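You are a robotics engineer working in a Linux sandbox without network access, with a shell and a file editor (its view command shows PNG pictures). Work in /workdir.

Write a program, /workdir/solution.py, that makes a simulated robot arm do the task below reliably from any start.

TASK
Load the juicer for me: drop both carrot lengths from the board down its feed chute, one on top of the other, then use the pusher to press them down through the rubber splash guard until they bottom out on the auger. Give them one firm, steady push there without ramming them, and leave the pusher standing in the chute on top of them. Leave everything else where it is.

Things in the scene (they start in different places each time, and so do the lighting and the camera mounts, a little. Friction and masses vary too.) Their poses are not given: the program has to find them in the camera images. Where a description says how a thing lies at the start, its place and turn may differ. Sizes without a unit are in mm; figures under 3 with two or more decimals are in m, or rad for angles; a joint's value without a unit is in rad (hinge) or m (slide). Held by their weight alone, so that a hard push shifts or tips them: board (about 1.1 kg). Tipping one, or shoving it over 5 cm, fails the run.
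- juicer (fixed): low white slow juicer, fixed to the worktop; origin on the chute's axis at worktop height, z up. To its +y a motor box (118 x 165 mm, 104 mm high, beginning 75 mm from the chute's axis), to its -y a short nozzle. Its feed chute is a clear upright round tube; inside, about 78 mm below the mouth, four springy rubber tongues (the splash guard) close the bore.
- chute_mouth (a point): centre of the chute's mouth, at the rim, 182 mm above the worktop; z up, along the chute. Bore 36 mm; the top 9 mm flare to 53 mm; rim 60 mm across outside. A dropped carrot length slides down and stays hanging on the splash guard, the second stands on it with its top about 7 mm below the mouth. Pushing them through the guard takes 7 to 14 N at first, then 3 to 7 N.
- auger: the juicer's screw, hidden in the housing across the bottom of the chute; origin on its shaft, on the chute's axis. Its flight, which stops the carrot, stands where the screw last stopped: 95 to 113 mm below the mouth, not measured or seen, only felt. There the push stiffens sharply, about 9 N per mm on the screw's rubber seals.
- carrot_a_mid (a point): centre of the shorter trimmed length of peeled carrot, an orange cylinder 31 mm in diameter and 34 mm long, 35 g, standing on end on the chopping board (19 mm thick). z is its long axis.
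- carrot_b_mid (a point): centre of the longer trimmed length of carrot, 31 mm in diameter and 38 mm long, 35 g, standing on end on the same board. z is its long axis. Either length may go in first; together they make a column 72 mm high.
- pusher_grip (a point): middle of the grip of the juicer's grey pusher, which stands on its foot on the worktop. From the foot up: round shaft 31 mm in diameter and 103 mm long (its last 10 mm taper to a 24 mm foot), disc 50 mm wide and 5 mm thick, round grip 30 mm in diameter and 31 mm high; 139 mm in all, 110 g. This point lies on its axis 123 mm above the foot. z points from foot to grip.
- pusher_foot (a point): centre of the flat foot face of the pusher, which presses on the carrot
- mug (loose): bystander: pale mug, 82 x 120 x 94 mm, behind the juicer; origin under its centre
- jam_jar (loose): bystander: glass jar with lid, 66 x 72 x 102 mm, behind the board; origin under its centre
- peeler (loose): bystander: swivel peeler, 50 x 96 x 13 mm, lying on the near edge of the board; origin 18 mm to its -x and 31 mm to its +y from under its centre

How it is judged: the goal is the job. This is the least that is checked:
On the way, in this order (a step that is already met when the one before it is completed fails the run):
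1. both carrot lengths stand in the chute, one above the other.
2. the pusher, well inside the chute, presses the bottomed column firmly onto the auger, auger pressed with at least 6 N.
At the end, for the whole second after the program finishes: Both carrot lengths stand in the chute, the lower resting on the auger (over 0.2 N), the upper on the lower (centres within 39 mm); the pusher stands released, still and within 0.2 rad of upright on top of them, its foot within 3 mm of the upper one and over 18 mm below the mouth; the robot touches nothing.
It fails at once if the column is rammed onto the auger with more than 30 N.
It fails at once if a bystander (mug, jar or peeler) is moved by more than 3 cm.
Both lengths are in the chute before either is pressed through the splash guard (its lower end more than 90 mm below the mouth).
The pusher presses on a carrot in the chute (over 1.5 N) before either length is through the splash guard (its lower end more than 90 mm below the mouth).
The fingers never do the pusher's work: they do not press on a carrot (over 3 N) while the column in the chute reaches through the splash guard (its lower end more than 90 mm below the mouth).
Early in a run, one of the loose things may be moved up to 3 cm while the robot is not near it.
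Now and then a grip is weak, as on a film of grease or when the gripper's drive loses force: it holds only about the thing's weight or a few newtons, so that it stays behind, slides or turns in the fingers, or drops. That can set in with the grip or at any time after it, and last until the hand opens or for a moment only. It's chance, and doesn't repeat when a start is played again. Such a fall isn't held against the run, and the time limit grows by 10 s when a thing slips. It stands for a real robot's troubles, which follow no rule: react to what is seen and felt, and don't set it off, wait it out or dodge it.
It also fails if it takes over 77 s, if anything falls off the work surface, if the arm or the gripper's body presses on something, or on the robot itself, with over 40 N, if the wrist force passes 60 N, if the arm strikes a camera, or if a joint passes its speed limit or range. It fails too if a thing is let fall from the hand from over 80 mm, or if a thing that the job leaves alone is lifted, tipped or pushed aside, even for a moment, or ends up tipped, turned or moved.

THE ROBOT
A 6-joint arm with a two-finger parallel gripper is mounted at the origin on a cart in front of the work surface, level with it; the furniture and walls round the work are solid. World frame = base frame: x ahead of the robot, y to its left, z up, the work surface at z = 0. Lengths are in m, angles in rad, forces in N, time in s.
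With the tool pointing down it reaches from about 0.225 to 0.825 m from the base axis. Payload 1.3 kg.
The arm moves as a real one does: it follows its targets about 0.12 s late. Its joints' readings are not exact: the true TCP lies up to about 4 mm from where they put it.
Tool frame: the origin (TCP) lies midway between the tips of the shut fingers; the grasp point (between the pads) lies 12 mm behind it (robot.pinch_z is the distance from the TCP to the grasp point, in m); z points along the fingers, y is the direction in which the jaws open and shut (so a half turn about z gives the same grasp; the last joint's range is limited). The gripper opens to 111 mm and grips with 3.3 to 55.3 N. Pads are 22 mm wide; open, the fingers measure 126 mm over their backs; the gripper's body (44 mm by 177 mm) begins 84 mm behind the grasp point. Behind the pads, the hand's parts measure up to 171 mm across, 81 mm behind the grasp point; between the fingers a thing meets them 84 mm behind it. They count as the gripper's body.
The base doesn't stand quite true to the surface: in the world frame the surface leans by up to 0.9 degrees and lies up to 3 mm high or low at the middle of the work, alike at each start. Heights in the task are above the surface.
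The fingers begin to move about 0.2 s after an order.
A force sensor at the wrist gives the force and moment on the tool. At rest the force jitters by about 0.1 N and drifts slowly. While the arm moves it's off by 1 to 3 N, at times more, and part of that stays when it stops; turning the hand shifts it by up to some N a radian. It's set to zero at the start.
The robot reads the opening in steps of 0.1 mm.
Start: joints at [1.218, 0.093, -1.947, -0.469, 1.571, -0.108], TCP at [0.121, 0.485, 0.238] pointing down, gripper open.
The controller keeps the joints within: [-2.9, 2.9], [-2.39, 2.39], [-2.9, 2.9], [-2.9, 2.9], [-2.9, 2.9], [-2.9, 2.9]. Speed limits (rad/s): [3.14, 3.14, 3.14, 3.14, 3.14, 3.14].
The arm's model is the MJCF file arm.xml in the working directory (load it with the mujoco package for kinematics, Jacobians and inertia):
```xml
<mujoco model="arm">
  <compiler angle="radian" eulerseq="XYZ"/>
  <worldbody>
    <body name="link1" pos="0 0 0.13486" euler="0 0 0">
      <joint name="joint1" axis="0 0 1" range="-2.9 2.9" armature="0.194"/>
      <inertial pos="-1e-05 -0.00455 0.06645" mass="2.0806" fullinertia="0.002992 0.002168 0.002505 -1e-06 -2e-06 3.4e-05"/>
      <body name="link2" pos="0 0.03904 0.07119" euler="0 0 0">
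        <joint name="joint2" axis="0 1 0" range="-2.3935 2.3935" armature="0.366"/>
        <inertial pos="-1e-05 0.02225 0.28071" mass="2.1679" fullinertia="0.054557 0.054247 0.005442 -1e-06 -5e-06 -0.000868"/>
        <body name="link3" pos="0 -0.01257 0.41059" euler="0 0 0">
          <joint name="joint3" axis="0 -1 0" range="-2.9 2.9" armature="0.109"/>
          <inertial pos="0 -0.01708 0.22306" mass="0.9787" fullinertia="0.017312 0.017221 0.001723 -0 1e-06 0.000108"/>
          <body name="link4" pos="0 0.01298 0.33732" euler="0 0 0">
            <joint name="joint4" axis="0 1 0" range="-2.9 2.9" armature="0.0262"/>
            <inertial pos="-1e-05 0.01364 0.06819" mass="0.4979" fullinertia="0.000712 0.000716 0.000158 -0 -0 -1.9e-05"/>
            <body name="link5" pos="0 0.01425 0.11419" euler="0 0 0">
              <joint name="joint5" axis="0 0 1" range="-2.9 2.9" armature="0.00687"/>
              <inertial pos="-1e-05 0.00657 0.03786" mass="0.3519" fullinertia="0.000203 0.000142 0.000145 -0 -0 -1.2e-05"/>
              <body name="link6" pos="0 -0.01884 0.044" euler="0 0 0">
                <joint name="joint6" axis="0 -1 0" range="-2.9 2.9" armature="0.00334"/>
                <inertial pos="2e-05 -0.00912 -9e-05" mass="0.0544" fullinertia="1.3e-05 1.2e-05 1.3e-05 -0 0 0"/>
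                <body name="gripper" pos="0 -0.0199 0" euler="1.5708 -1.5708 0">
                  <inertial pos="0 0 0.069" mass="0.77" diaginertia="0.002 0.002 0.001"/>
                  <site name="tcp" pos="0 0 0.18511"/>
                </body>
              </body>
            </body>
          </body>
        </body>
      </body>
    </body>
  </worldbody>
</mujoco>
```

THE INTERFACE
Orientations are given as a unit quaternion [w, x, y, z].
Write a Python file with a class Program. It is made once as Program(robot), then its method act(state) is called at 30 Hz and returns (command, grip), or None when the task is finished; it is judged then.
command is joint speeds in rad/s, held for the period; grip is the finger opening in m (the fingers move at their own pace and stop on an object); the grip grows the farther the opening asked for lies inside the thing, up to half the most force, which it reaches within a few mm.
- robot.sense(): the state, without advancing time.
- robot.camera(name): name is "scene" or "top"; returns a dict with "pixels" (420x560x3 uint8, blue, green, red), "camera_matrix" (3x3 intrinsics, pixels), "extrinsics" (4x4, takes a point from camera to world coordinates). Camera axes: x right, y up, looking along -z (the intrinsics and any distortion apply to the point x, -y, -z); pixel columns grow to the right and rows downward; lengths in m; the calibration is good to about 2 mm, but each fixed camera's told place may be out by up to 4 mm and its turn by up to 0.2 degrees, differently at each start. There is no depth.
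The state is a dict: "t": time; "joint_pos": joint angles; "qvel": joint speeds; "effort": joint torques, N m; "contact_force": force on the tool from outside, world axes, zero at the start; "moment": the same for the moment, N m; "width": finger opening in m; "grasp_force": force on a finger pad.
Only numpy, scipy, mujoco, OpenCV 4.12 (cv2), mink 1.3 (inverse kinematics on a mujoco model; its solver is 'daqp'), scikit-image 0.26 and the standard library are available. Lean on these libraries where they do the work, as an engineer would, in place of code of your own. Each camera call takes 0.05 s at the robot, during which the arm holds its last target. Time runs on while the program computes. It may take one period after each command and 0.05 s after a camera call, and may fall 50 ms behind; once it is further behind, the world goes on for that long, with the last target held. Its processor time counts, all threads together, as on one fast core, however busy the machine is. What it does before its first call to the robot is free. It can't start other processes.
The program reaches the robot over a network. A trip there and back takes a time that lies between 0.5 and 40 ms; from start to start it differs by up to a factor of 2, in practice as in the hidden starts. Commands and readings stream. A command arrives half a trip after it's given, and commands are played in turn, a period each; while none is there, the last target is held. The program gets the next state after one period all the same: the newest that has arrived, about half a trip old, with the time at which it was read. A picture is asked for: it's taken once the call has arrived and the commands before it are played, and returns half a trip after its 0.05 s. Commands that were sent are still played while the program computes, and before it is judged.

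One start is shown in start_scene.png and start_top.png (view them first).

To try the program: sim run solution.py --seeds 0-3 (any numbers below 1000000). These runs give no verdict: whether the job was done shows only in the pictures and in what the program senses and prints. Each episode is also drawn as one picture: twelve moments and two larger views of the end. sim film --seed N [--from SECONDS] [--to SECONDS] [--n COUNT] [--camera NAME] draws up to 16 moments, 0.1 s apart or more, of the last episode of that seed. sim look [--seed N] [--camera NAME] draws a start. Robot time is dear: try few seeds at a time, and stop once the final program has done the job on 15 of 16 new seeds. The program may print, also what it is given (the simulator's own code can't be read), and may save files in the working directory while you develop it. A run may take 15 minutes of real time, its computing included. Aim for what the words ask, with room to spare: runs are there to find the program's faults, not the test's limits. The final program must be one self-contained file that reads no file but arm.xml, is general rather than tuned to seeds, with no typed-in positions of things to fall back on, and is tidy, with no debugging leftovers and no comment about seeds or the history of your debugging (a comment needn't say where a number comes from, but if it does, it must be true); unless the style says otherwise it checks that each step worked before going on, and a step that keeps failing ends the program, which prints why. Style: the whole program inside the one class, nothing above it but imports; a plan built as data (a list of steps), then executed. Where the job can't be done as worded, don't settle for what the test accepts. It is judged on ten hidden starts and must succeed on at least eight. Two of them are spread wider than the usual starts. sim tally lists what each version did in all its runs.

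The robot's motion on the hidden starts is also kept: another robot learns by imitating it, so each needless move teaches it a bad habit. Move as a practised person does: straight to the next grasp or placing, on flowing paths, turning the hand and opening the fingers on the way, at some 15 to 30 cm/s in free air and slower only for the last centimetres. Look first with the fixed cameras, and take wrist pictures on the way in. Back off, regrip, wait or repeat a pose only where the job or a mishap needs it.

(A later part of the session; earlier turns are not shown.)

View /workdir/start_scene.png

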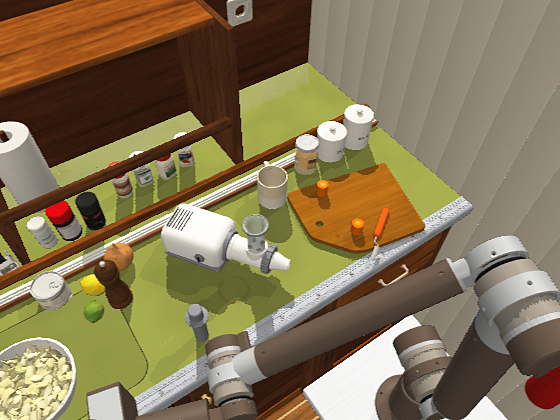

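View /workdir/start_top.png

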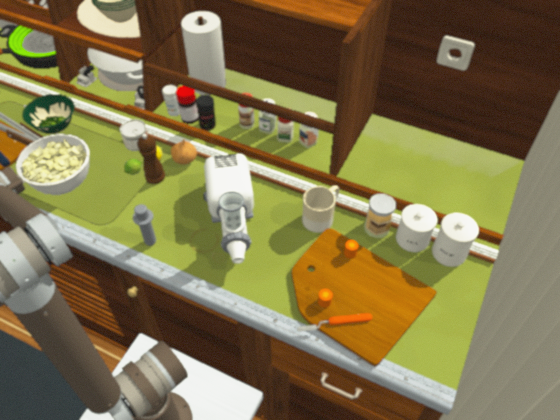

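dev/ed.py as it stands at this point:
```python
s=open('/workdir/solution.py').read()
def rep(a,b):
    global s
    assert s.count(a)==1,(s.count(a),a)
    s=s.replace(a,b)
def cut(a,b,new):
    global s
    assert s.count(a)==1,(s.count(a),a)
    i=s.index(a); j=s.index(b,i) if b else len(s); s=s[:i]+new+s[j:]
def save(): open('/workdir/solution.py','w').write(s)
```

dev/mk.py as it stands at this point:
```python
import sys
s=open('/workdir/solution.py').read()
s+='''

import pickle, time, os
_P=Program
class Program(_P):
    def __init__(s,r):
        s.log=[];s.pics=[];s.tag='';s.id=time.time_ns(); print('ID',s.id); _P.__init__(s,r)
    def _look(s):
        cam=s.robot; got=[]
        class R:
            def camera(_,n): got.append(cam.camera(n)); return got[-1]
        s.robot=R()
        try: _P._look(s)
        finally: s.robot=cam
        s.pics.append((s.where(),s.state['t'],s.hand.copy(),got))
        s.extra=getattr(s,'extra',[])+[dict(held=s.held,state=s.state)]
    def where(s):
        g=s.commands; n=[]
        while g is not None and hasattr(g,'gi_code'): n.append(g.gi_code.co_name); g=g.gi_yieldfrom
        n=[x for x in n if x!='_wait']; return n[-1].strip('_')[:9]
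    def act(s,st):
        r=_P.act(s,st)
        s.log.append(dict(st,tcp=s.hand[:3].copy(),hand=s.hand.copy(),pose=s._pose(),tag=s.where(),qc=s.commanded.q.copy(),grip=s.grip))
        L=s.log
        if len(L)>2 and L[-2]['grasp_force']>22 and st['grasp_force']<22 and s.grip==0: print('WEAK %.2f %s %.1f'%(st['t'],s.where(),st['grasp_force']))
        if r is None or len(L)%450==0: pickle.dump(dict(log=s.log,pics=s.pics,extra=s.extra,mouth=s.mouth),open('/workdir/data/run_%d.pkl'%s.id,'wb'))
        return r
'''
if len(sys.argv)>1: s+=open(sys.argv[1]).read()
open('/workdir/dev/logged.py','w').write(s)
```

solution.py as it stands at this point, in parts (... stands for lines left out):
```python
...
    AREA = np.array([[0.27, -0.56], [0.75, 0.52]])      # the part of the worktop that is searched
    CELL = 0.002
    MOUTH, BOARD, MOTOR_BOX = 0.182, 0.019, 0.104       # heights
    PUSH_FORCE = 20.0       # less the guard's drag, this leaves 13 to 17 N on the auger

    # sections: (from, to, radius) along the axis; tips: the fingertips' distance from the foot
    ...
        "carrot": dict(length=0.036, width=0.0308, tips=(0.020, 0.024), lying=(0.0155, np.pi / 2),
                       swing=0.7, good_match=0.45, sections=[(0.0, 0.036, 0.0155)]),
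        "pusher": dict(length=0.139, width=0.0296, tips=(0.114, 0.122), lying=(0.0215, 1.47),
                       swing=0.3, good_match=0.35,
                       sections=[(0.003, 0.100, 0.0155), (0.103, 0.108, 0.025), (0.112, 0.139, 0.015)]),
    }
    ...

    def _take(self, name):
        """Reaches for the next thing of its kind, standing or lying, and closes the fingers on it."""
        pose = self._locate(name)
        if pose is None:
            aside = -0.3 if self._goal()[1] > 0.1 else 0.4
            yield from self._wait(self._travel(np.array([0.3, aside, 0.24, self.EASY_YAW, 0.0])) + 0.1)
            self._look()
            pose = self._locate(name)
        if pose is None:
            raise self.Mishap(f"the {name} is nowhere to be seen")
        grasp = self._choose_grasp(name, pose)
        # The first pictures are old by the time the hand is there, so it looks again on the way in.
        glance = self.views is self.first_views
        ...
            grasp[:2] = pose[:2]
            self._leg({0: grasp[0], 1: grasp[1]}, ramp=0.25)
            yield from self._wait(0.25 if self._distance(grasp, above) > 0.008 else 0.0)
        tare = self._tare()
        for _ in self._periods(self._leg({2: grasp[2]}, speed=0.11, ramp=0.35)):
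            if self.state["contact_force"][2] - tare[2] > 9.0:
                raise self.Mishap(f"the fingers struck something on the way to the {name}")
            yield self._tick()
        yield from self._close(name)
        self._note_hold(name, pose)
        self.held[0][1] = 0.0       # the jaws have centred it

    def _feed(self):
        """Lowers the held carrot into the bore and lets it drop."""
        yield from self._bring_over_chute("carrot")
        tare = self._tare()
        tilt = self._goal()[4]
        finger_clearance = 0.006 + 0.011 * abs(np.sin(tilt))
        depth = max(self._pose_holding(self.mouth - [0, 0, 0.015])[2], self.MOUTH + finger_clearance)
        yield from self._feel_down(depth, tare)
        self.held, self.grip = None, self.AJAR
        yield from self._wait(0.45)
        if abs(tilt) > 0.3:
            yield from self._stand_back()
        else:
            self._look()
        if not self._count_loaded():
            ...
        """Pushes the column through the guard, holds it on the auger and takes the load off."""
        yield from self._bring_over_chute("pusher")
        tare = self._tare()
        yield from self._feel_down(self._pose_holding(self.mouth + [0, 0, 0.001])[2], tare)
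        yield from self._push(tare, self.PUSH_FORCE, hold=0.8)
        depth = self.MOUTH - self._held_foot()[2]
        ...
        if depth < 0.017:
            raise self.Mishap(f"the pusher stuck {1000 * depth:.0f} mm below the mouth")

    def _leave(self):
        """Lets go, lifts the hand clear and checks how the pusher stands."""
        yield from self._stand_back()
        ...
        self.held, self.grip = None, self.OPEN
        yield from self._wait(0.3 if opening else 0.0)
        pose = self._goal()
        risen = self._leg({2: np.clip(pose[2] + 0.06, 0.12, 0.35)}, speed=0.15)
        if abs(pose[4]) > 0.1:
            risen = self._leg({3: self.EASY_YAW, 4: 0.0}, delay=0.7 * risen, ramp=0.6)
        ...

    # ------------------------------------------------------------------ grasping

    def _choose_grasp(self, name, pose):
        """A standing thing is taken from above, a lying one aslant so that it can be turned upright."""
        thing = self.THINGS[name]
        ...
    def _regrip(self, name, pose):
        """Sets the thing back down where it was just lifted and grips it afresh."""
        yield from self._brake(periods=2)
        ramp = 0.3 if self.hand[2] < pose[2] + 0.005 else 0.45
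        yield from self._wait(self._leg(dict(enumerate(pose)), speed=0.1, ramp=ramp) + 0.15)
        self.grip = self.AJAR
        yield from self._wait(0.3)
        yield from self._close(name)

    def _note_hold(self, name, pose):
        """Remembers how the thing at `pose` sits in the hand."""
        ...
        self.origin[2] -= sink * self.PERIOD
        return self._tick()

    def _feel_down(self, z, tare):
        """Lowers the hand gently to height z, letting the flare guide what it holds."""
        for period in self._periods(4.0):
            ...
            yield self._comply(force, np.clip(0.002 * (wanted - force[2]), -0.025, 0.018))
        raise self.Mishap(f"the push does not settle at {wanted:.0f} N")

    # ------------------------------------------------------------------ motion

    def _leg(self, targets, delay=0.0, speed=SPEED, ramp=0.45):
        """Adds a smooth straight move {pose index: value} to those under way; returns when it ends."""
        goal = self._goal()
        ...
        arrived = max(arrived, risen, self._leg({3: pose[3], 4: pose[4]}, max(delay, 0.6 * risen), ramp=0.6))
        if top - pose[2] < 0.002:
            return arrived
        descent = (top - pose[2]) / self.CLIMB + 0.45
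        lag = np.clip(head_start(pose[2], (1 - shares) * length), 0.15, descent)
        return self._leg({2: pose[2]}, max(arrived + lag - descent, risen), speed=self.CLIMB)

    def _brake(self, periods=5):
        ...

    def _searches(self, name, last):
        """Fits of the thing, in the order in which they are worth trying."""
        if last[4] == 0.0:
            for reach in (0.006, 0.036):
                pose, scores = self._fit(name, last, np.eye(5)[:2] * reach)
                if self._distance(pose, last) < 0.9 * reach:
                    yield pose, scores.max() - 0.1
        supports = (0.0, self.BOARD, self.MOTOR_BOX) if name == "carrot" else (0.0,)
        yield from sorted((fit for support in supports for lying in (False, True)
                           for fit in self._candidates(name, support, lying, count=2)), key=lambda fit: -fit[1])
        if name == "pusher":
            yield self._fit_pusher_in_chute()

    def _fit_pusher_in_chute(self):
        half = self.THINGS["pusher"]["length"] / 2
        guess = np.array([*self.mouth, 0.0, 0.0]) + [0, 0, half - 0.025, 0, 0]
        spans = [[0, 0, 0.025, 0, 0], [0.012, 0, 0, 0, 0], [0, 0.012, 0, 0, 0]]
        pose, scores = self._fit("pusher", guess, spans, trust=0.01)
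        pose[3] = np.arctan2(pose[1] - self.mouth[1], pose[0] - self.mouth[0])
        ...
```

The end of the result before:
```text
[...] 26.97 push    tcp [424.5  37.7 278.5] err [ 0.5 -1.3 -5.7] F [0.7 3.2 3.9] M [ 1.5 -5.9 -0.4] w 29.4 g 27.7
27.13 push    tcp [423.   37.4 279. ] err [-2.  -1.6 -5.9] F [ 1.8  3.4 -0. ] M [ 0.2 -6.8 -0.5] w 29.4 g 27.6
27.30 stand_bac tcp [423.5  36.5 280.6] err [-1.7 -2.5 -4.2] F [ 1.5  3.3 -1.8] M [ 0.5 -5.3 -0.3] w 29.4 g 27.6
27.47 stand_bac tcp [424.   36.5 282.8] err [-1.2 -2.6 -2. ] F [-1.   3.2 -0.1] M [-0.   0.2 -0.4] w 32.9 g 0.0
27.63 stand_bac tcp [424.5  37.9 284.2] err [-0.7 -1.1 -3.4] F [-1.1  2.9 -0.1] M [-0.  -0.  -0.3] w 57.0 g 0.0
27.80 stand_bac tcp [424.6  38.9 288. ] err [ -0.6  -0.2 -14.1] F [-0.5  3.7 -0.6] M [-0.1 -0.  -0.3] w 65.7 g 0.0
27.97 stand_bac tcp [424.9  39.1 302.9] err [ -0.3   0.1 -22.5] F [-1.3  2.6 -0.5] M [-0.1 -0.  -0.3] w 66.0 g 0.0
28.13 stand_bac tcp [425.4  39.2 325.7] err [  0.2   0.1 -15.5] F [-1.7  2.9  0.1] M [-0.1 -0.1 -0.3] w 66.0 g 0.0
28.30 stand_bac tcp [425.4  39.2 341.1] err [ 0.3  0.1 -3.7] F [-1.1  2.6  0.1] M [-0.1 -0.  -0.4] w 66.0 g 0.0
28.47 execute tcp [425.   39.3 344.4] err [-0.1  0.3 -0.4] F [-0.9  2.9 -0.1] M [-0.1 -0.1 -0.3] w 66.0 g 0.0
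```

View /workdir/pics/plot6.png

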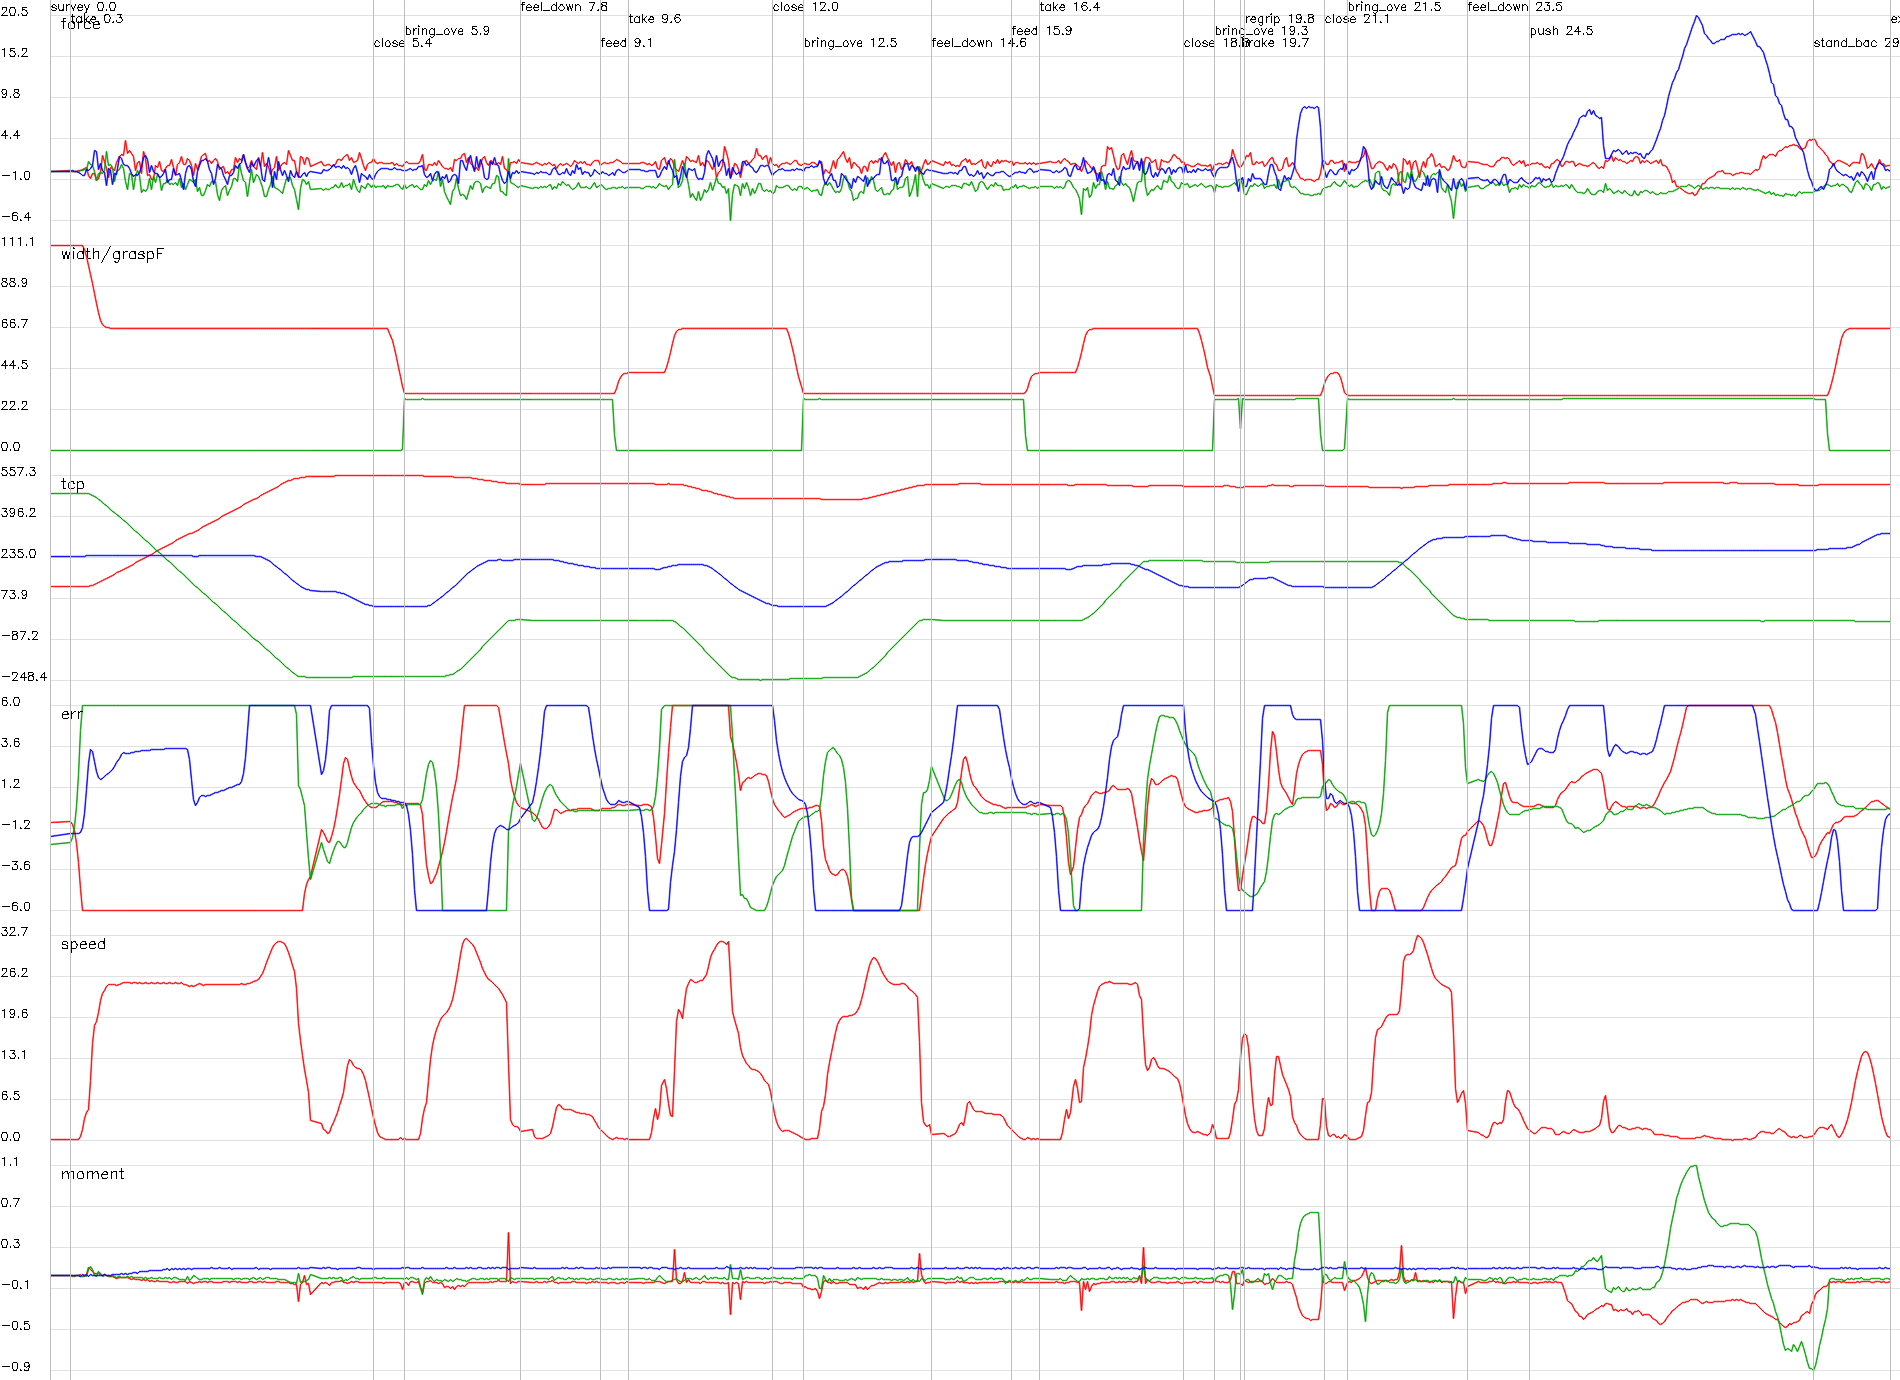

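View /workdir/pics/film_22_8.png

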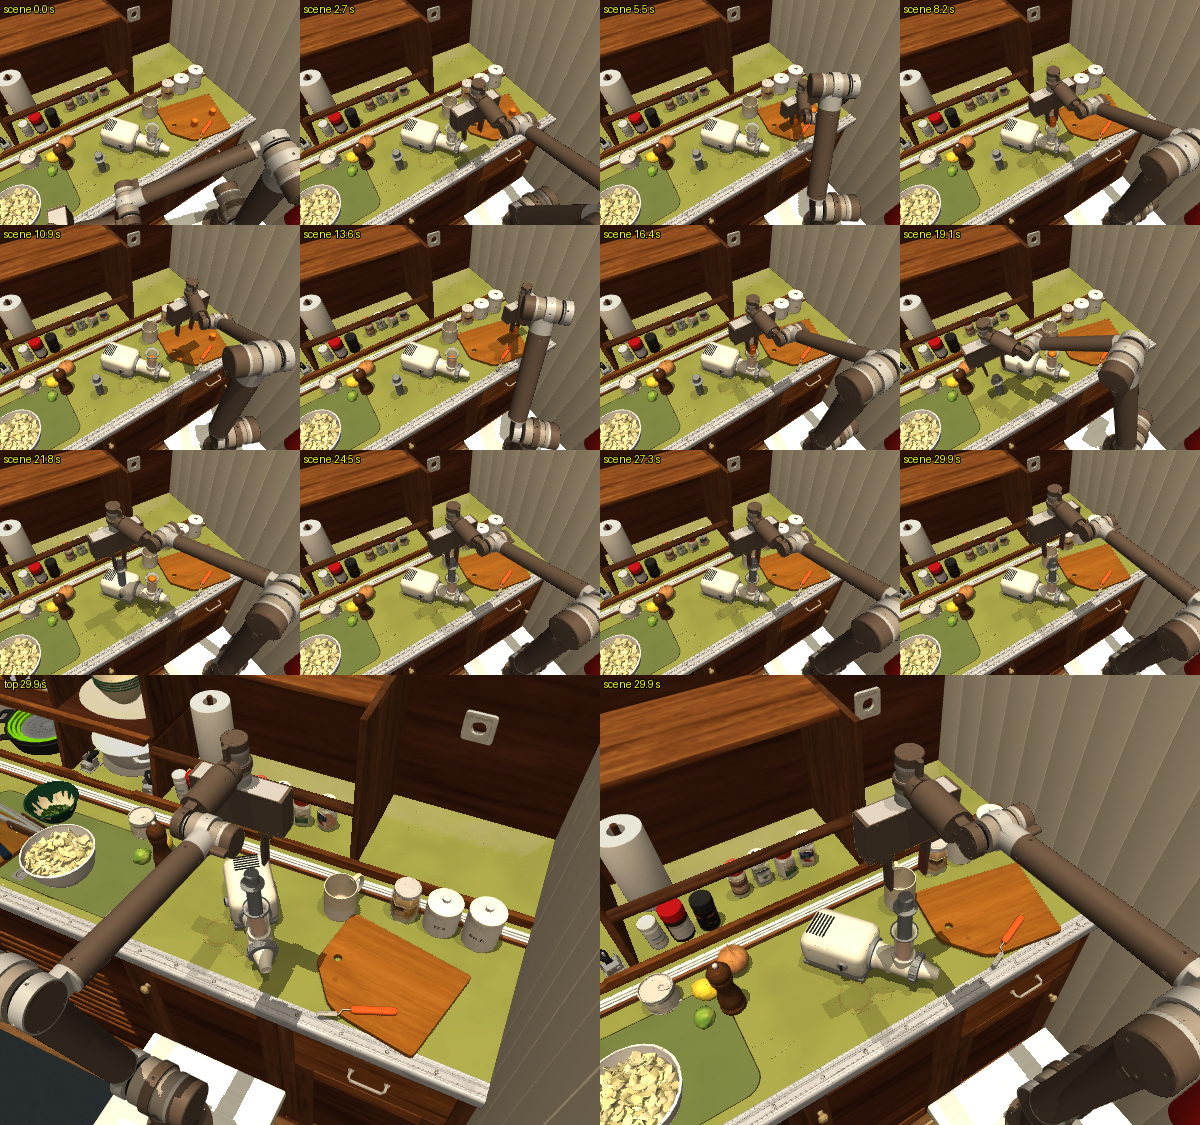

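```bash
cd /workdir/dev; python - <<'E'
from ed import rep,cut,save
cut("        yield from self._feel_down(self._pose_holding(self.mouth + [0, 0, 0.001])","    def _leave(",'''        yield from self._feel_down(self._pose_holding(self.mouth + [0, 0, 0.001])[2], tare, until_touch=True)
        stroke = yield from self._push(tare, self.PUSH_FORCE, hold=0.8)
        yield from self._unload(tare)
        if stroke < 0.009:
            raise self.Mishap(f"the pusher stuck after {1000 * stroke:.0f} mm")

''')
cut("    def _feel_down(","    # ------------------------------------------------------------------ motion",'''    def _feel_down(self, z, tare, until_touch=False):
        """Lowers the hand gently to height z, letting the flare guide what it holds."""
        for period in self._periods(4.0):
            force = self.state["contact_force"] - tare
            if self.hand[2] < z + 0.002 or (until_touch and force[2] > self.TOUCH):
                return
            speed = min(self.CREEP, 0.008 * (period + 1), 0.008 + 6.0 * max(self._pose()[2] - z, 0.0))
            yield self._comply(force, speed * np.clip(1.5 - force[2] / 3.0, -0.2, 1.0))
        raise self.Mishap("it does not go into the chute")

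    def _push(self, tare, wanted, hold):
        """Sinks until the push has been `wanted` newtons for `hold` seconds; returns the stroke since the touch."""
        touched_at, steady = None, 0.0
        for _ in self._periods(10.0):
            force = self.state["contact_force"] - tare
            if touched_at is None and force[2] > self.TOUCH:
                touched_at = self.hand[2]
            steady = steady + self.PERIOD if force[2] > wanted - 2.0 else 0.0
            if steady > hold:
                return touched_at - self.hand[2]
            if self._held_foot()[2] < self.MOUTH - 0.075:
                break
            yield self._comply(force, np.clip(0.002 * (wanted - force[2]), -0.025, 0.018))
        raise self.Mishap("the pusher meets no firm stop")

    def _unload(self, tare):
        """Eases off until the pusher just bears its own weight and is not bent sideways."""
        for _ in self._periods(2.5):
            force = self.state["contact_force"] - tare
            if force[2] < self.TOUCH and np.hypot(*force[:2]) < 1.8:
                return
            yield self._comply(force, np.clip(0.002 * (2.0 - force[2]), -0.025, 0.0))

''')
rep("    PUSH_FORCE = 20.0 ","    TOUCH = 2.5\n    PUSH_FORCE = 20.0 ")
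cut("        ramp = 0.3 if self.hand[2]","        yield from self._close(name)\n\n    def _note",'''        tare = self._tare()
        for _ in self._periods(self._leg(dict(enumerate(pose)), speed=0.07, ramp=0.3) + 0.1):
            if self.state["contact_force"][2] - tare[2] > 2 * self.TOUCH:
                yield from self._brake(periods=0)
                break
            yield self._tick()
        self.grip = self.AJAR
        yield from self._wait(0.3)
        if self._goal()[2] > pose[2] + 0.002:
            yield from self._wait(self._leg(dict(enumerate(pose)), speed=0.07, ramp=0.25) - 0.2)
''')
rep("def _leg(self, targets, delay=0.0, speed=SPEED, ramp=0.45):","def _leg(self, targets, delay=0.0, speed=SPEED, ramp=0.55):")
rep("descent = (top - pose[2]) / self.CLIMB + 0.45","descent = max((top - pose[2]) / self.CLIMB, 0.27) + 0.45")
rep("max(arrived + lag - descent, risen), speed=self.CLIMB)","max(arrived + lag - descent, risen), speed=self.CLIMB, ramp=0.45)")
rep("0.35, 0.35)" if False else "0.12, 0.35)}, speed=0.15)","0.12, 0.35)}, speed=0.15, ramp=0.4)")
cut("        pose = self._locate(name)\n        if pose is None:\n            aside","        grasp = self._choose_grasp",'''        pose = yield from self._find(name)
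''')
rep("    def _choose_grasp(",'''    def _find(self, name):
        """Where the thing is. One that has fallen is watched until it is still, from the side if the arm hides it."""
        pose = self._locate(name)
        if pose is None:
            aside = -0.3 if self._goal()[1] > 0.1 else 0.4
            yield from self._wait(self._travel(np.array([0.3, aside, 0.24, self.EASY_YAW, 0.0])) + 0.1)
            self._look()
            pose = self._locate(name)
        for _ in range(12):
            if pose is None or pose[4] < 0.5:
                break
            yield from self._wait(0.2)
            self._look()
            before, pose = pose, self._locate(name)
            if pose is not None and self._distance(pose, before) < 0.0015:
                break
        if pose is None:
            raise self.Mishap(f"the {name} is nowhere to be seen")
        return pose

    def _choose_grasp(''')
cut("        if last[4] == 0.0:","    def _fit_pusher_in_chute(",'''        for reach in (0.006, 0.036):
            spans = np.diag([reach, reach, 0.0, 0.15 + 20 * reach, 0.0])[[0, 1, 3] if last[4] > 0.5 else [0, 1]]
            pose, scores = self._fit(name, last, spans)
            if np.abs(pose - last)[:2].max() < 0.9 * reach:
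                yield pose, scores.max() / 1.6      # one view will do, if its match is far better than good
        if name == "pusher":
            yield self._fit_pusher_in_chute()
        supports = (0.0, self.BOARD, self.MOTOR_BOX) if name == "carrot" else (0.0,)
        fits = sorted((fit for support in supports for lying in (False, True)
                       for fit in self._candidates(name, support, lying, count=2)), key=lambda fit: -fit[1])
        print("DBG all", [(p.round(3).tolist(), round(float(s), 2)) for p, s in fits[:5]])
        yield from fits

''')
rep("good_match=0.35","good_match=0.32")
save()
E
cat > inj.py <<'E'
_Q=Program
class Program(_Q):
    done=()
    def _bring_over_chute(s,name):
        rng=np.random.default_rng(s.id%100000+len(s.done))
        if name in s.done or (name=='carrot' and s.loaded!=s.id//1000%2):
            yield from _Q._bring_over_chute(s,name); return
        s.done+=(name,); g=s._goal()
        if name=='carrot':
            yield from s._wait(s._leg({2:g[2]+.035}))
            yield from s._wait(s._leg({3:g[3]+rng.uniform(-1.5,1.5),4:-.6,0:.46}))
            s._leg({1:g[1]+.04},speed=.1); 
        else:
            yield from s._wait(s._leg({2:g[2]+.012}))
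            yield from s._wait(s._leg({3:g[3]+rng.uniform(-1.5,1.5),4:rng.choice([-.3,-.3,.3])}))
        s.grip=.1; print('INJECT',name,s.state['t']); yield from s._wait(.5); s.held=None
        raise s.Mishap('injected drop')
E
cd ..; python dev/mk.py dev/inj.py; sim run dev/logged.py --seeds 9-12 | grep -v "DBG mouth"
```

```text
seed 9: ran (62.12 s, 2.04 s of it while the program computed)
  peaks (forces smoothed over 0.04 s; joint_speed as a share of its limit): {'wrist_N': 39.88, 'joint_speed': 0.53}
  printed:
    ID 1799221842298154938
    DBG locate carrot [ 0.4375 -0.1665  0.037   0.      0.    ] [0. 0.] 0.54
    DBG locate carrot [ 0.4376 -0.1665  0.037   0.      0.    ] [0.1 0. ] 0.54
    INJECT carrot 7.45
    8.0 s, feed the first carrot: injected drop
    DBG count 0.124 0.04
    DBG locate carrot [ 0.5494 -0.2799  0.037   0.      0.    ] [1.1 1.7] 0.54
    DBG held carrot [-3.1  0.6  2.   0.   0. ] [0.79 0.61] [-4.   1.4  3.4  0.  35.3] [0.79 0.63]
    DBG count 0.2 0.026
    17.0 s, feed the second carrot: the carrot is not seen in the chute
    DBG count 0.201 0.036
    DBG all [([0.442, -0.162, 0.037, 0.0, 0.0], 0.83), ([0.418, -0.293, 0.016, 2.571, 1.571], 0.41), ([0.367, -0.262, 0.034, 2.578, 1.571], 0.37), ([0.442, -0.165, 0.034, 2.513, 1.571], 0.37), ([0.366, -0.259, 0.037, 0.0, 0.0], 0.31)]
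    DBG locate carrot [ 0.4424 -0.1621  0.037   0.      0.    ] [-106.9  117.8] 0.83
    DBG held carrot [-0.6  1.  -0.6  0.   0. ] [0.76 0.53] [ -2.5   1.3   1.9   0.  120.3] [0.77 0.54]
    DBG count 0.183 0.916
    DBG locate pusher [0.4945 0.3486 0.0695 0.     0.    ] [19.4  8. ] 0.41
    INJECT pusher 31.3583
    31.9 s, press: injected drop
    DBG count 0.189 0.919
    DBG locate pusher [0.4938 0.3556 0.0695 0.     0.    ] [-0.6  7. ] 0.09
    DBG in chute [0.4545 0.0576 0.2498 0.8069 0.2162] 0.00013009409152181517 [-0.01  0.14]
    DBG locate pusher [0.4545 0.0576 0.2498 0.8069 0.2162] [ -40. -291.] 0.14
    DBG all [([0.478, 0.407, 0.022, 1.833, 1.47], 0.71), ([0.48, 0.398, 0.022, 1.834, 1.47], 0.45), ([0.404, 0.039, 0.07, 0.0, 0.0], 0.23), ([0.668, -0.447, 0.07, 0.0, 0.0], 0.12)]
    DBG locate pusher [0.4782 0.4065 0.0215 1.8331 1.47  ] [-16.2  57.9] 0.71
    DBG locate pusher [0.4782 0.4065 0.0215 1.8331 1.47  ] [0. 0.] 0.52
    38.6 s, take the pusher: the fingers struck something on the way to the pusher
    DBG count 0.177 0.931
    DBG locate pusher [0.4784 0.4068 0.0215 1.8236 1.47  ] [0.2 0.3] 0.52
    DBG locate pusher [0.4782 0.4067 0.0215 1.8261 1.47  ] [-0.1 -0.1] 0.52
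    44.1 s, take the pusher: the fingers struck something on the way to the pusher
    DBG count 0.163 0.912
    DBG locate pusher [0.4782 0.4067 0.0215 1.8261 1.47  ] [0. 0.] 0.52
    DBG locate pusher [0.4782 0.4067 0.0215 1.8261 1.47  ] [0. 0.] 0.52
    49.6 s, take the pusher: the fingers struck something on the way to the pusher
    DBG count 0.176 0.919
    DBG locate pusher [0.4782 0.4067 0.0215 1.8261 1.47  ] [0. 0.] 0.52
    DBG locate pusher [0.4782 0.4067 0.0215 1.8261 1.47  ] [0. 0.] 0.52
    55.1 s, take the pusher: the fingers struck something on the way to the pusher
    DBG count 0.176 0.913
    DBG locate pusher [0.4782 0.4067 0.0215 1.8261 1.47  ] [0. 0.] 0.52
    DBG locate pusher [0.4782 0.4067 0.0215 1.8261 1.47  ] [0. 0.] 0.52
    60.6 s, take the pusher: the fingers struck something on the way to the pusher
    Giving up: 'take the pusher' failed 5 times (the fingers struck something on the way to the pusher).
seed 10: ran (55.63 s, 1.84 s of it while the program computed)
  peaks (forces smoothed over 0.04 s; joint_speed as a share of its limit): {'wrist_N': 19.56, 'joint_speed': 1.05}
  printed:
    ID 1799221842087307806
    DBG locate carrot [ 0.5259 -0.2078  0.037   0.      0.    ] [-0.2  0.1] 0.57
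    DBG locate carrot [ 0.526  -0.2071  0.037   0.      0.    ] [0.  0.7] 0.56
    DBG held carrot [-3.4  1.3 -0.4  0.   0. ] [0.75 0.78] [ -3.    0.7  -1.    0.  148.5] [0.78 0.83]
    DBG count 0.2 0.144
    DBG locate carrot [ 0.5463 -0.3256  0.037   0.      0.    ] [0.5 1.3] 0.57
    INJECT carrot 15.725
    16.2 s, feed the second carrot: injected drop
    DBG count 0.192 0.147
    DBG locate carrot [ 0.5458 -0.3279  0.037   0.      0.    ] [-0.6 -2.3] 0.15
    DBG locate carrot [ 0.5455 -0.3281  0.037   0.      0.    ] [-0.8 -2.5] 0.15
    DBG all [([0.459, -0.298, 0.037, 0.0, 0.0], 0.75), ([0.461, -0.301, 0.034, 5.395, 1.571], 0.46), ([0.669, 0.358, 0.034, 4.891, 1.571], 0.46), ([0.411, -0.362, 0.016, 2.522, 1.571], 0.41), ([0.677, 0.523, 0.12, 4.678, 1.571], 0.37)]
    DBG locate carrot [ 0.4593 -0.298   0.037   0.      0.    ] [-87.   27.6] 0.75
    DBG held carrot [-2.3  1.1  2.6  0.   0. ] [0.74 0.75] [-3.   1.3  3.9  0.  87.7] [0.75 0.78]
    DBG count 0.14 0.804
    DBG locate pusher [0.474  0.1438 0.0695 0.     0.    ] [  7.4 -20.8] 0.35
    INJECT pusher 30.3833
    30.9 s, press: injected drop
    DBG count 0.147 0.837
    DBG locate pusher [0.4707 0.1448 0.0695 0.     0.    ] [-3.3  1. ] 0.0
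    DBG locate pusher [0.5056 0.1186 0.0695 0.     0.    ] [ 31.6 -25.2] 0.06
    DBG in chute [ 0.4516 -0.0268  0.2256 -2.3084  0.22  ] 0.024250994363804318 [ 0.17 -0.07]
    DBG locate pusher [ 0.4516 -0.0268  0.2256 -2.3084  0.22  ] [ -22.4 -170.6] 0.17
    DBG all [([0.489, 0.235, 0.022, 0.525, 1.47], 0.69), ([0.489, 0.235, 0.022, 0.521, 1.47], 0.68), ([0.424, -0.019, 0.07, 0.0, 0.0], 0.19), ([0.45, -0.04, 0.07, 0.0, 0.0], 0.1)]
    DBG locate pusher [0.4891 0.2351 0.0215 0.5251 1.47  ] [15.1 91.3] 0.69
    DBG locate pusher [0.4891 0.2349 0.0215 0.523  1.47  ] [-0.  -0.1] 0.53
    35.9 s, take the pusher: the fingers struck something on the way to the pusher
    DBG count 0.143 0.845
    DBG locate pusher [0.4892 0.2351 0.0215 0.5229 1.47  ] [0.2 0.2] 0.54
    DBG locate pusher [0.4892 0.2351 0.0215 0.5229 1.47  ] [0. 0.] 0.54
    WEAK 42.44 bring_ove 11.3
    DBG held pusher [-1.1 -9.1 -0.8  0.   0. ] [0.26 0.45] [ -2.3  -9.8  -0.7   0.  157.3] [0.49 0.65]
    DBG in chute [ 0.4607 -0.0145  0.2121  2.4778  0.022 ] 0.03939325185297432 [0.38 0.38]
    Done: the carrots are on the auger and the pusher stands on them.
seed 11: ran (53.93 s, 2.0 s of it while the program computed)
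  peaks (forces smoothed over 0.04 s; joint_speed as a share of its limit): {'wrist_N': 21.41, 'joint_speed': 0.59}
  printed:
    ID 1799221842087772289
    DBG locate carrot [ 0.4241 -0.2324  0.037   0.      0.    ] [ 0.  -0.1] 0.55
    DBG locate carrot [ 0.4241 -0.2324  0.037   0.      0.    ] [0. 0.] 0.56
    INJECT carrot 8.3333
    8.8 s, feed the first carrot: injected drop
    DBG count 0.131 0.142
    DBG locate carrot [ 0.5255 -0.4233  0.037   0.      0.    ] [1.1 1.3] 0.56
    DBG held carrot [-3.4 -0.8  0.7  0.   0. ] [0.57 0.76] [-4.1 -1.   0.4  0.  66.7] [0.59 0.76]
    DBG count 0.161 0.137
    19.1 s, feed the second carrot: the carrot is not seen in the chute
    DBG count 0.155 0.135
    DBG all [([0.458, -0.244, 0.037, 0.0, 0.0], 0.75), ([0.756, 0.497, 0.016, 4.675, 1.571], 0.44), ([0.671, 0.019, 0.12, 1.574, 1.571], 0.44), ([0.671, 0.016, 0.12, 4.624, 1.571], 0.41), ([0.756, 0.459, 0.016, 1.501, 1.571], 0.4)]
    DBG locate carrot [ 0.4578 -0.2443  0.037   0.      0.    ] [-67.6 179.1] 0.75
    DBG held carrot [-1.5  0.6 -0.1  0.   0. ] [0.52 0.64] [ -0.7   0.   -1.1   0.  138.5] [0.53 0.67]
    DBG count 0.157 0.911
    DBG locate pusher [0.4499 0.3332 0.0695 0.     0.    ] [-8.4 25.4] 0.42
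    INJECT pusher 33.1083
    33.6 s, press: injected drop
    DBG count 0.152 0.905
    DBG in chute [0.4309 0.0232 0.2418 0.0309 0.0743] 0.0095328720527183 [ 0.1  -0.12]
    DBG locate pusher [0.4309 0.0232 0.2418 0.0309 0.0743] [ -19.1 -310. ] 0.1
    DBG all [([0.481, 0.29, 0.022, 5.501, 1.47], 0.72), ([0.481, 0.29, 0.022, 5.501, 1.47], 0.72), ([0.66, -0.449, 0.07, 0.0, 0.0], 0.16), ([0.389, 0.016, 0.07, 0.0, 0.0], 0.15)]
    DBG locate pusher [0.481  0.2903 0.0215 5.5011 1.47  ] [ 31.1 -42.9] 0.72
    DBG locate pusher [0.481  0.2903 0.0215 5.5011 1.47  ] [0. 0.] 0.53
    DBG held pusher [-3.7 -0.   1.2  0.   0. ] [0.47 0.59] [-4.2  0.   2.4  0.   3.7] [0.47 0.59]
    DBG in chute [0.4242 0.0256 0.2138 2.1064 0.0416] 0.03764974332735968 [0.38 0.41]
    Done: the carrots are on the auger and the pusher stands on them.
seed 12: ran (68.25 s, 13.19 s of it while the program computed)
  peaks (forces smoothed over 0.04 s; joint_speed as a share of its limit): {'wrist_N': 2.16, 'joint_speed': 0.4}
  printed:
    ID 1799221842700475508
    DBG locate carrot [ 0.4489 -0.185   0.037   0.      0.    ] [0. 0.] 0.55
    DBG locate carrot [ 0.4481 -0.1851  0.037   0.      0.    ] [-0.8 -0.1] 0.53
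    WEAK 7.36 bring_ove 11.6
    DBG held carrot [-1.6  1.  -0.1  0.   0. ] [0.61 0.72] [ -1.7   1.3  -0.8   0.  -50. ] [0.63 0.71]
    DBG count 0.237 0.338
    DBG locate carrot [ 0.52  -0.22   0.037  0.     0.   ] [ 0.9 -0.1] 0.57
    INJECT carrot 14.1583
    14.7 s, feed the second carrot: injected drop
    DBG count 0.261 0.337
    DBG locate carrot [ 0.5244 -0.217   0.037   0.      0.    ] [4.4 2.9] 0.06
    DBG locate carrot [ 0.5519 -0.2107  0.037   0.      0.    ] [31.8  9.3] 0.1
    DBG all [([0.444, -0.22, 0.037, 0.0, 0.0], 0.86), ([0.445, -0.222, 0.034, 5.285, 1.571], 0.49), ([0.408, -0.302, 0.016, 2.454, 1.571], 0.41), ([0.359, -0.267, 0.034, 2.53, 1.571], 0.37), ([0.68, -0.07, 0.12, 1.632, 1.571], 0.3)]
    DBG locate carrot [ 0.4439 -0.2201  0.037   0.      0.    ] [-76.2  -0.1] 0.86
    DBG held carrot [-1.4  1.6  1.1  0.   0. ] [0.63 0.6 ] [-3.000e-01  1.300e+00  1.000e-01  0.000e+00  1.446e+02] [0.63 0.64]
    DBG count 0.19 0.939
    DBG locate pusher [0.3531 0.3259 0.0695 0.     0.    ] [-12.4   9.2] 0.4
    INJECT pusher 29.1833
    29.7 s, press: injected drop
    DBG count 0.199 0.955
    DBG locate pusher [0.3498 0.3269 0.0695 0.     0.    ] [-3.3  1. ] -0.02
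    DBG in chute [ 0.447  -0.0177  0.2215  0.6636  0.2039] 0.028568211918690467 [ 0.09 -0.18]
    DBG locate pusher [ 0.447  -0.0177  0.2215  0.6636  0.2039] [  93.9 -343.6] 0.09
    DBG all [([0.27, -0.44, 0.022, 1.61, 1.47], 0.25), ([0.269, -0.466, 0.022, 1.602, 1.47], 0.22), ([0.535, -0.02, 0.07, 0.0, 0.0], 0.16), ([0.588, -0.063, 0.07, 0.0, 0.0], 0.15)]
    DBG locate pusher [ 0.2699 -0.4399  0.0215  1.6102  1.47  ] [ -83.2 -765.8] 0.25
    DBG locate pusher [ 0.2695 -0.4658  0.0215  1.6022  1.47  ] [ -83.6 -791.7] 0.22
    DBG locate pusher [ 0.535  -0.0203  0.0695  0.      0.    ] [ 182.  -346.2] 0.16
    DBG locate pusher [ 0.5884 -0.063   0.0695  0.      0.    ] [ 235.4 -388.9] 0.15
    DBG locate pusher [0.3252 0.3017 0.0695 0.     0.    ] [-27.8 -24.2] 0.02
    DBG in chute [ 0.4466 -0.0173  0.222   0.7027  0.2032] 0.028037052885663716 [ 0.08 -0.17]
    DBG locate pusher [ 0.4466 -0.0173  0.222   0.7027  0.2032] [  93.5 -343.2] 0.08
    DBG all [([0.269, -0.482, 0.022, 4.672, 1.47], 0.22), ([0.488, 0.017, 0.022, 1.216, 1.47], 0.22), ([0.404, -0.032, 0.07, 0.0, 0.0], 0.15), ([0.589, -0.063, 0.07, 0.0, 0.0], 0.14)]
    DBG locate pusher [ 0.2695 -0.4821  0.0215  4.6717  1.47  ] [ -83.6 -808. ] 0.22
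    DBG locate pusher [0.4882 0.0171 0.0215 1.2164 1.47  ] [ 135.1 -308.8] 0.22
    DBG locate pusher [ 0.4037 -0.0322  0.0695  0.      0.    ] [  50.7 -358.1] 0.15
    DBG locate pusher [ 0.5886 -0.063   0.0695  0.      0.    ] [ 235.5 -388.9] 0.14
    36.4 s, take the pusher: the pusher is nowhere to be seen
    DBG count 0.205 0.712
    DBG in chute [ 0.4473 -0.0179  0.2212  0.6354  0.206 ] 0.028797872798620006 [ 0.08 -0.12]
    DBG locate pusher [ 0.4473 -0.0179  0.2212  0.6354  0.206 ] [  94.2 -343.8] 0.08
    DBG all [([0.27, -0.42, 0.022, 4.667, 1.47], 0.24), ([0.485, 0.015, 0.022, 1.143, 1.47], 0.24), ([0.62, 0.504, 0.07, 0.0, 0.0], 0.14), ([0.599, -0.264, 0.07, 0.0, 0.0], 0.13)]
    DBG locate pusher [ 0.2697 -0.4198  0.0215  4.6674  1.47  ] [ -83.3 -745.7] 0.24
    DBG locate pusher [0.4846 0.0149 0.0215 1.1429 1.47  ] [ 131.6 -311. ] 0.24
    DBG locate pusher [0.6195 0.504  0.0695 0.     0.    ] [266.5 178.1] 0.14
    DBG locate pusher [ 0.5992 -0.2637  0.0695  0.      0.    ] [ 246.1 -589.6] 0.13
    DBG locate pusher [0.3498 0.3269 0.0695 0.     0.    ] [-3.3  1. ] -0.01
    DBG in chute [ 0.4455 -0.0165  0.2233  0.7955  0.1987] 0.0268694954425443 [ 0.09 -0.15]
    DBG locate pusher [ 0.4455 -0.0165  0.2233  0.7955  0.1987] [  92.4 -342.5] 0.09
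    DBG all [([0.289, 0.387, 0.022, 1.518, 1.47], 0.25), ([0.27, -0.389, 0.022, 4.67, 1.47], 0.22), ([0.406, -0.028, 0.07, 0.0, 0.0], 0.19), ([0.425, -0.053, 0.07, 0.0, 0.0], 0.17)]
    DBG locate pusher [0.2886 0.3868 0.0215 1.5177 1.47  ] [-64.4  60.9] 0.25
    DBG locate pusher [ 0.2699 -0.3894  0.0215  4.6705  1.47  ] [ -83.1 -715.3] 0.22
    DBG locate pusher [ 0.4064 -0.0284  0.0695  0.      0.    ] [  53.3 -354.3] 0.19
    DBG locate pusher [ 0.4246 -0.0531  0.0695  0.      0.    ] [  71.5 -379. ] 0.17
    43.7 s, take the pusher: the pusher is nowhere to be seen
    DBG count 0.193 0.955
    DBG in chute [ 0.4458 -0.0167  0.2232  0.7674  0.2007] 0.02694634533635476 [ 0.09 -0.15]
    DBG locate pusher [ 0.4458 -0.0167  0.2232  0.7674  0.2007] [  92.8 -342.6] 0.09
    DBG all [([0.27, -0.424, 0.022, 4.669, 1.47], 0.27), ([0.27, -0.442, 0.022, 4.664, 1.47], 0.26), ([0.535, -0.021, 0.07, 0.0, 0.0], 0.16), ([0.589, -0.063, 0.07, 0.0, 0.0], 0.15)]
    DBG locate pusher [ 0.2699 -0.4243  0.0215  4.6686  1.47  ] [ -83.1 -750.2] 0.27
    DBG locate pusher [ 0.2699 -0.4419  0.0215  4.6642  1.47  ] [ -83.2 -767.8] 0.26
    DBG locate pusher [ 0.5353 -0.0207  0.0695  0.      0.    ] [ 182.2 -346.7] 0.16
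    DBG locate pusher [ 0.5889 -0.0632  0.0695  0.      0.    ] [ 235.8 -389.1] 0.15
    DBG locate pusher [0.3313 0.3533 0.0695 0.     0.    ] [-21.8  27.4] 0.01
    DBG in chute [ 0.4454 -0.0164  0.2239  0.8041  0.2   ] 0.02623196835969821 [ 0.08 -0.14]
    DBG locate pusher [ 0.4454 -0.0164  0.2239  0.8041  0.2   ] [  92.4 -342.3] 0.08
    DBG all [([0.269, -0.468, 0.022, 1.615, 1.47], 0.2), ([0.475, 0.017, 0.022, 0.947, 1.47], 0.17), ([0.406, -0.028, 0.07, 0.0, 0.0], 0.15), ([0.589, -0.063, 0.07, 0.0, 0.0], 0.15)]
    DBG locate pusher [ 0.269  -0.4677  0.0215  1.6148  1.47  ] [ -84.1 -793.6] 0.2
    DBG locate pusher [0.4751 0.0173 0.0215 0.9474 1.47  ] [ 122.  -308.6] 0.17
    DBG locate pusher [ 0.4065 -0.0281  0.0695  0.      0.    ] [  53.4 -354. ] 0.15
    DBG locate pusher [ 0.5886 -0.0631  0.0695  0.      0.    ] [ 235.6 -389. ] 0.15
    50.8 s, take the pusher: the pusher is nowhere to be seen
    DBG count 0.19 0.714
    DBG in chute [ 0.4466 -0.0173  0.2221  0.7008  0.2043] 0.027924122036427523 [ 0.08 -0.12]
    DBG locate pusher [ 0.4466 -0.0173  0.2221  0.7008  0.2043] [  93.6 -343.2] 0.08
    DBG all [([0.487, 0.014, 0.022, 1.178, 1.47], 0.24), ([0.269, -0.462, 0.022, 1.604, 1.47], 0.24), ([0.62, 0.504, 0.07, 0.0, 0.0], 0.14), ([0.668, -0.45, 0.07, 0.0, 0.0], 0.12)]
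    DBG locate pusher [0.4866 0.014  0.0215 1.1779 1.47  ] [ 133.5 -311.9] 0.24
    DBG locate pusher [ 0.2695 -0.4621  0.0215  1.604   1.47  ] [ -83.6 -788. ] 0.24
    DBG locate pusher [0.6196 0.5039 0.0695 0.     0.    ] [266.5 178. ] 0.14
    DBG locate pusher [ 0.6684 -0.4502  0.0695  0.      0.    ] [ 315.4 -776.1] 0.12
    DBG locate pusher [0.3498 0.3269 0.0695 0.     0.    ] [-3.3  1. ] -0.01
    DBG in chute [ 0.4455 -0.0166  0.2234  0.7945  0.1987] 0.026739471209719368 [ 0.09 -0.15]
    DBG locate pusher [ 0.4455 -0.0166  0.2234  0.7945  0.1987] [  92.4 -342.5] 0.09
    DBG all [([0.27, -0.396, 0.022, 4.674, 1.47], 0.21), ([0.292, 0.396, 0.022, 1.475, 1.47], 0.21), ([0.407, -0.029, 0.07, 0.0, 0.0], 0.19), ([0.588, -0.063, 0.07, 0.0, 0.0], 0.15)]
    DBG locate pusher [ 0.2697 -0.3962  0.0215  4.6736  1.47  ] [ -83.3 -722.1] 0.21
    DBG locate pusher [0.2921 0.3956 0.0215 1.4753 1.47  ] [-60.9  69.7] 0.21
    DBG locate pusher [ 0.4065 -0.0285  0.0695  0.      0.    ] [  53.4 -354.4] 0.19
    DBG locate pusher [ 0.5884 -0.0629  0.0695  0.      0.    ] [ 235.4 -388.8] 0.15
    58.3 s, take the pusher: the pusher is nowhere to be seen
    DBG count 0.201 0.944
    DBG in chute [ 0.4468 -0.0175  0.2218  0.6815  0.2038] 0.028262244164570627 [ 0.09 -0.17]
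    DBG locate pusher [ 0.4468 -0.0175  0.2218  0.6815  0.2038] [  93.7 -343.4] 0.09
    DBG all [([0.27, -0.424, 0.022, 4.665, 1.47], 0.26), ([0.27, -0.439, 0.022, 4.667, 1.47], 0.25), ([0.535, -0.021, 0.07, 0.0, 0.0], 0.16), ([0.589, -0.063, 0.07, 0.0, 0.0], 0.15)]
    DBG locate pusher [ 0.2699 -0.4239  0.0215  4.6652  1.47  ] [ -83.2 -749.8] 0.26
    DBG locate pusher [ 0.2699 -0.4386  0.0215  4.6674  1.47  ] [ -83.2 -764.5] 0.25
    DBG locate pusher [ 0.5352 -0.0208  0.0695  0.      0.    ] [ 182.2 -346.7] 0.16
    DBG locate pusher [ 0.5885 -0.0629  0.0695  0.      0.    ] [ 235.5 -388.8] 0.15
    DBG locate pusher [0.3273 0.3576 0.0695 0.     0.    ] [-25.8  31.7] 0.02
    DBG in chute [ 0.4459 -0.0167  0.2234  0.7666  0.2012] 0.02665937124482126 [ 0.08 -0.15]
    DBG locate pusher [ 0.4459 -0.0167  0.2234  0.7666  0.2012] [  92.8 -342.6] 0.08
    DBG all [([0.269, -0.468, 0.022, 1.615, 1.47], 0.2), ([0.475, 0.017, 0.022, 0.947, 1.47], 0.16), ([0.589, -0.063, 0.07, 0.0, 0.0], 0.15), ([0.407, -0.028, 0.07, 0.0, 0.0], 0.15)]
    DBG locate pusher [ 0.2691 -0.4679  0.0215  1.6148  1.47  ] [ -83.9 -793.9] 0.2
    DBG locate pusher [0.4749 0.0173 0.0215 0.9465 1.47  ] [ 121.9 -308.6] 0.16
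    DBG locate pusher [ 0.5887 -0.0631  0.0695  0.      0.    ] [ 235.6 -389. ] 0.15
    DBG locate pusher [ 0.4066 -0.0283  0.0695  0.      0.    ] [  53.5 -354.2] 0.15
    65.5 s, take the pusher: the pusher is nowhere to be seen
    Giving up: 'take the pusher' failed 5 times (the pusher is nowhere to be seen).
seed 9 drawn, picture: /workdir/pics/film_26_9.png
seed 10 drawn, picture: /workdir/pics/film_26_10.png
seed 11 drawn, picture: /workdir/pics/film_26_11.png
seed 12 drawn, picture: /workdir/pics/film_26_12.png
4 run
```

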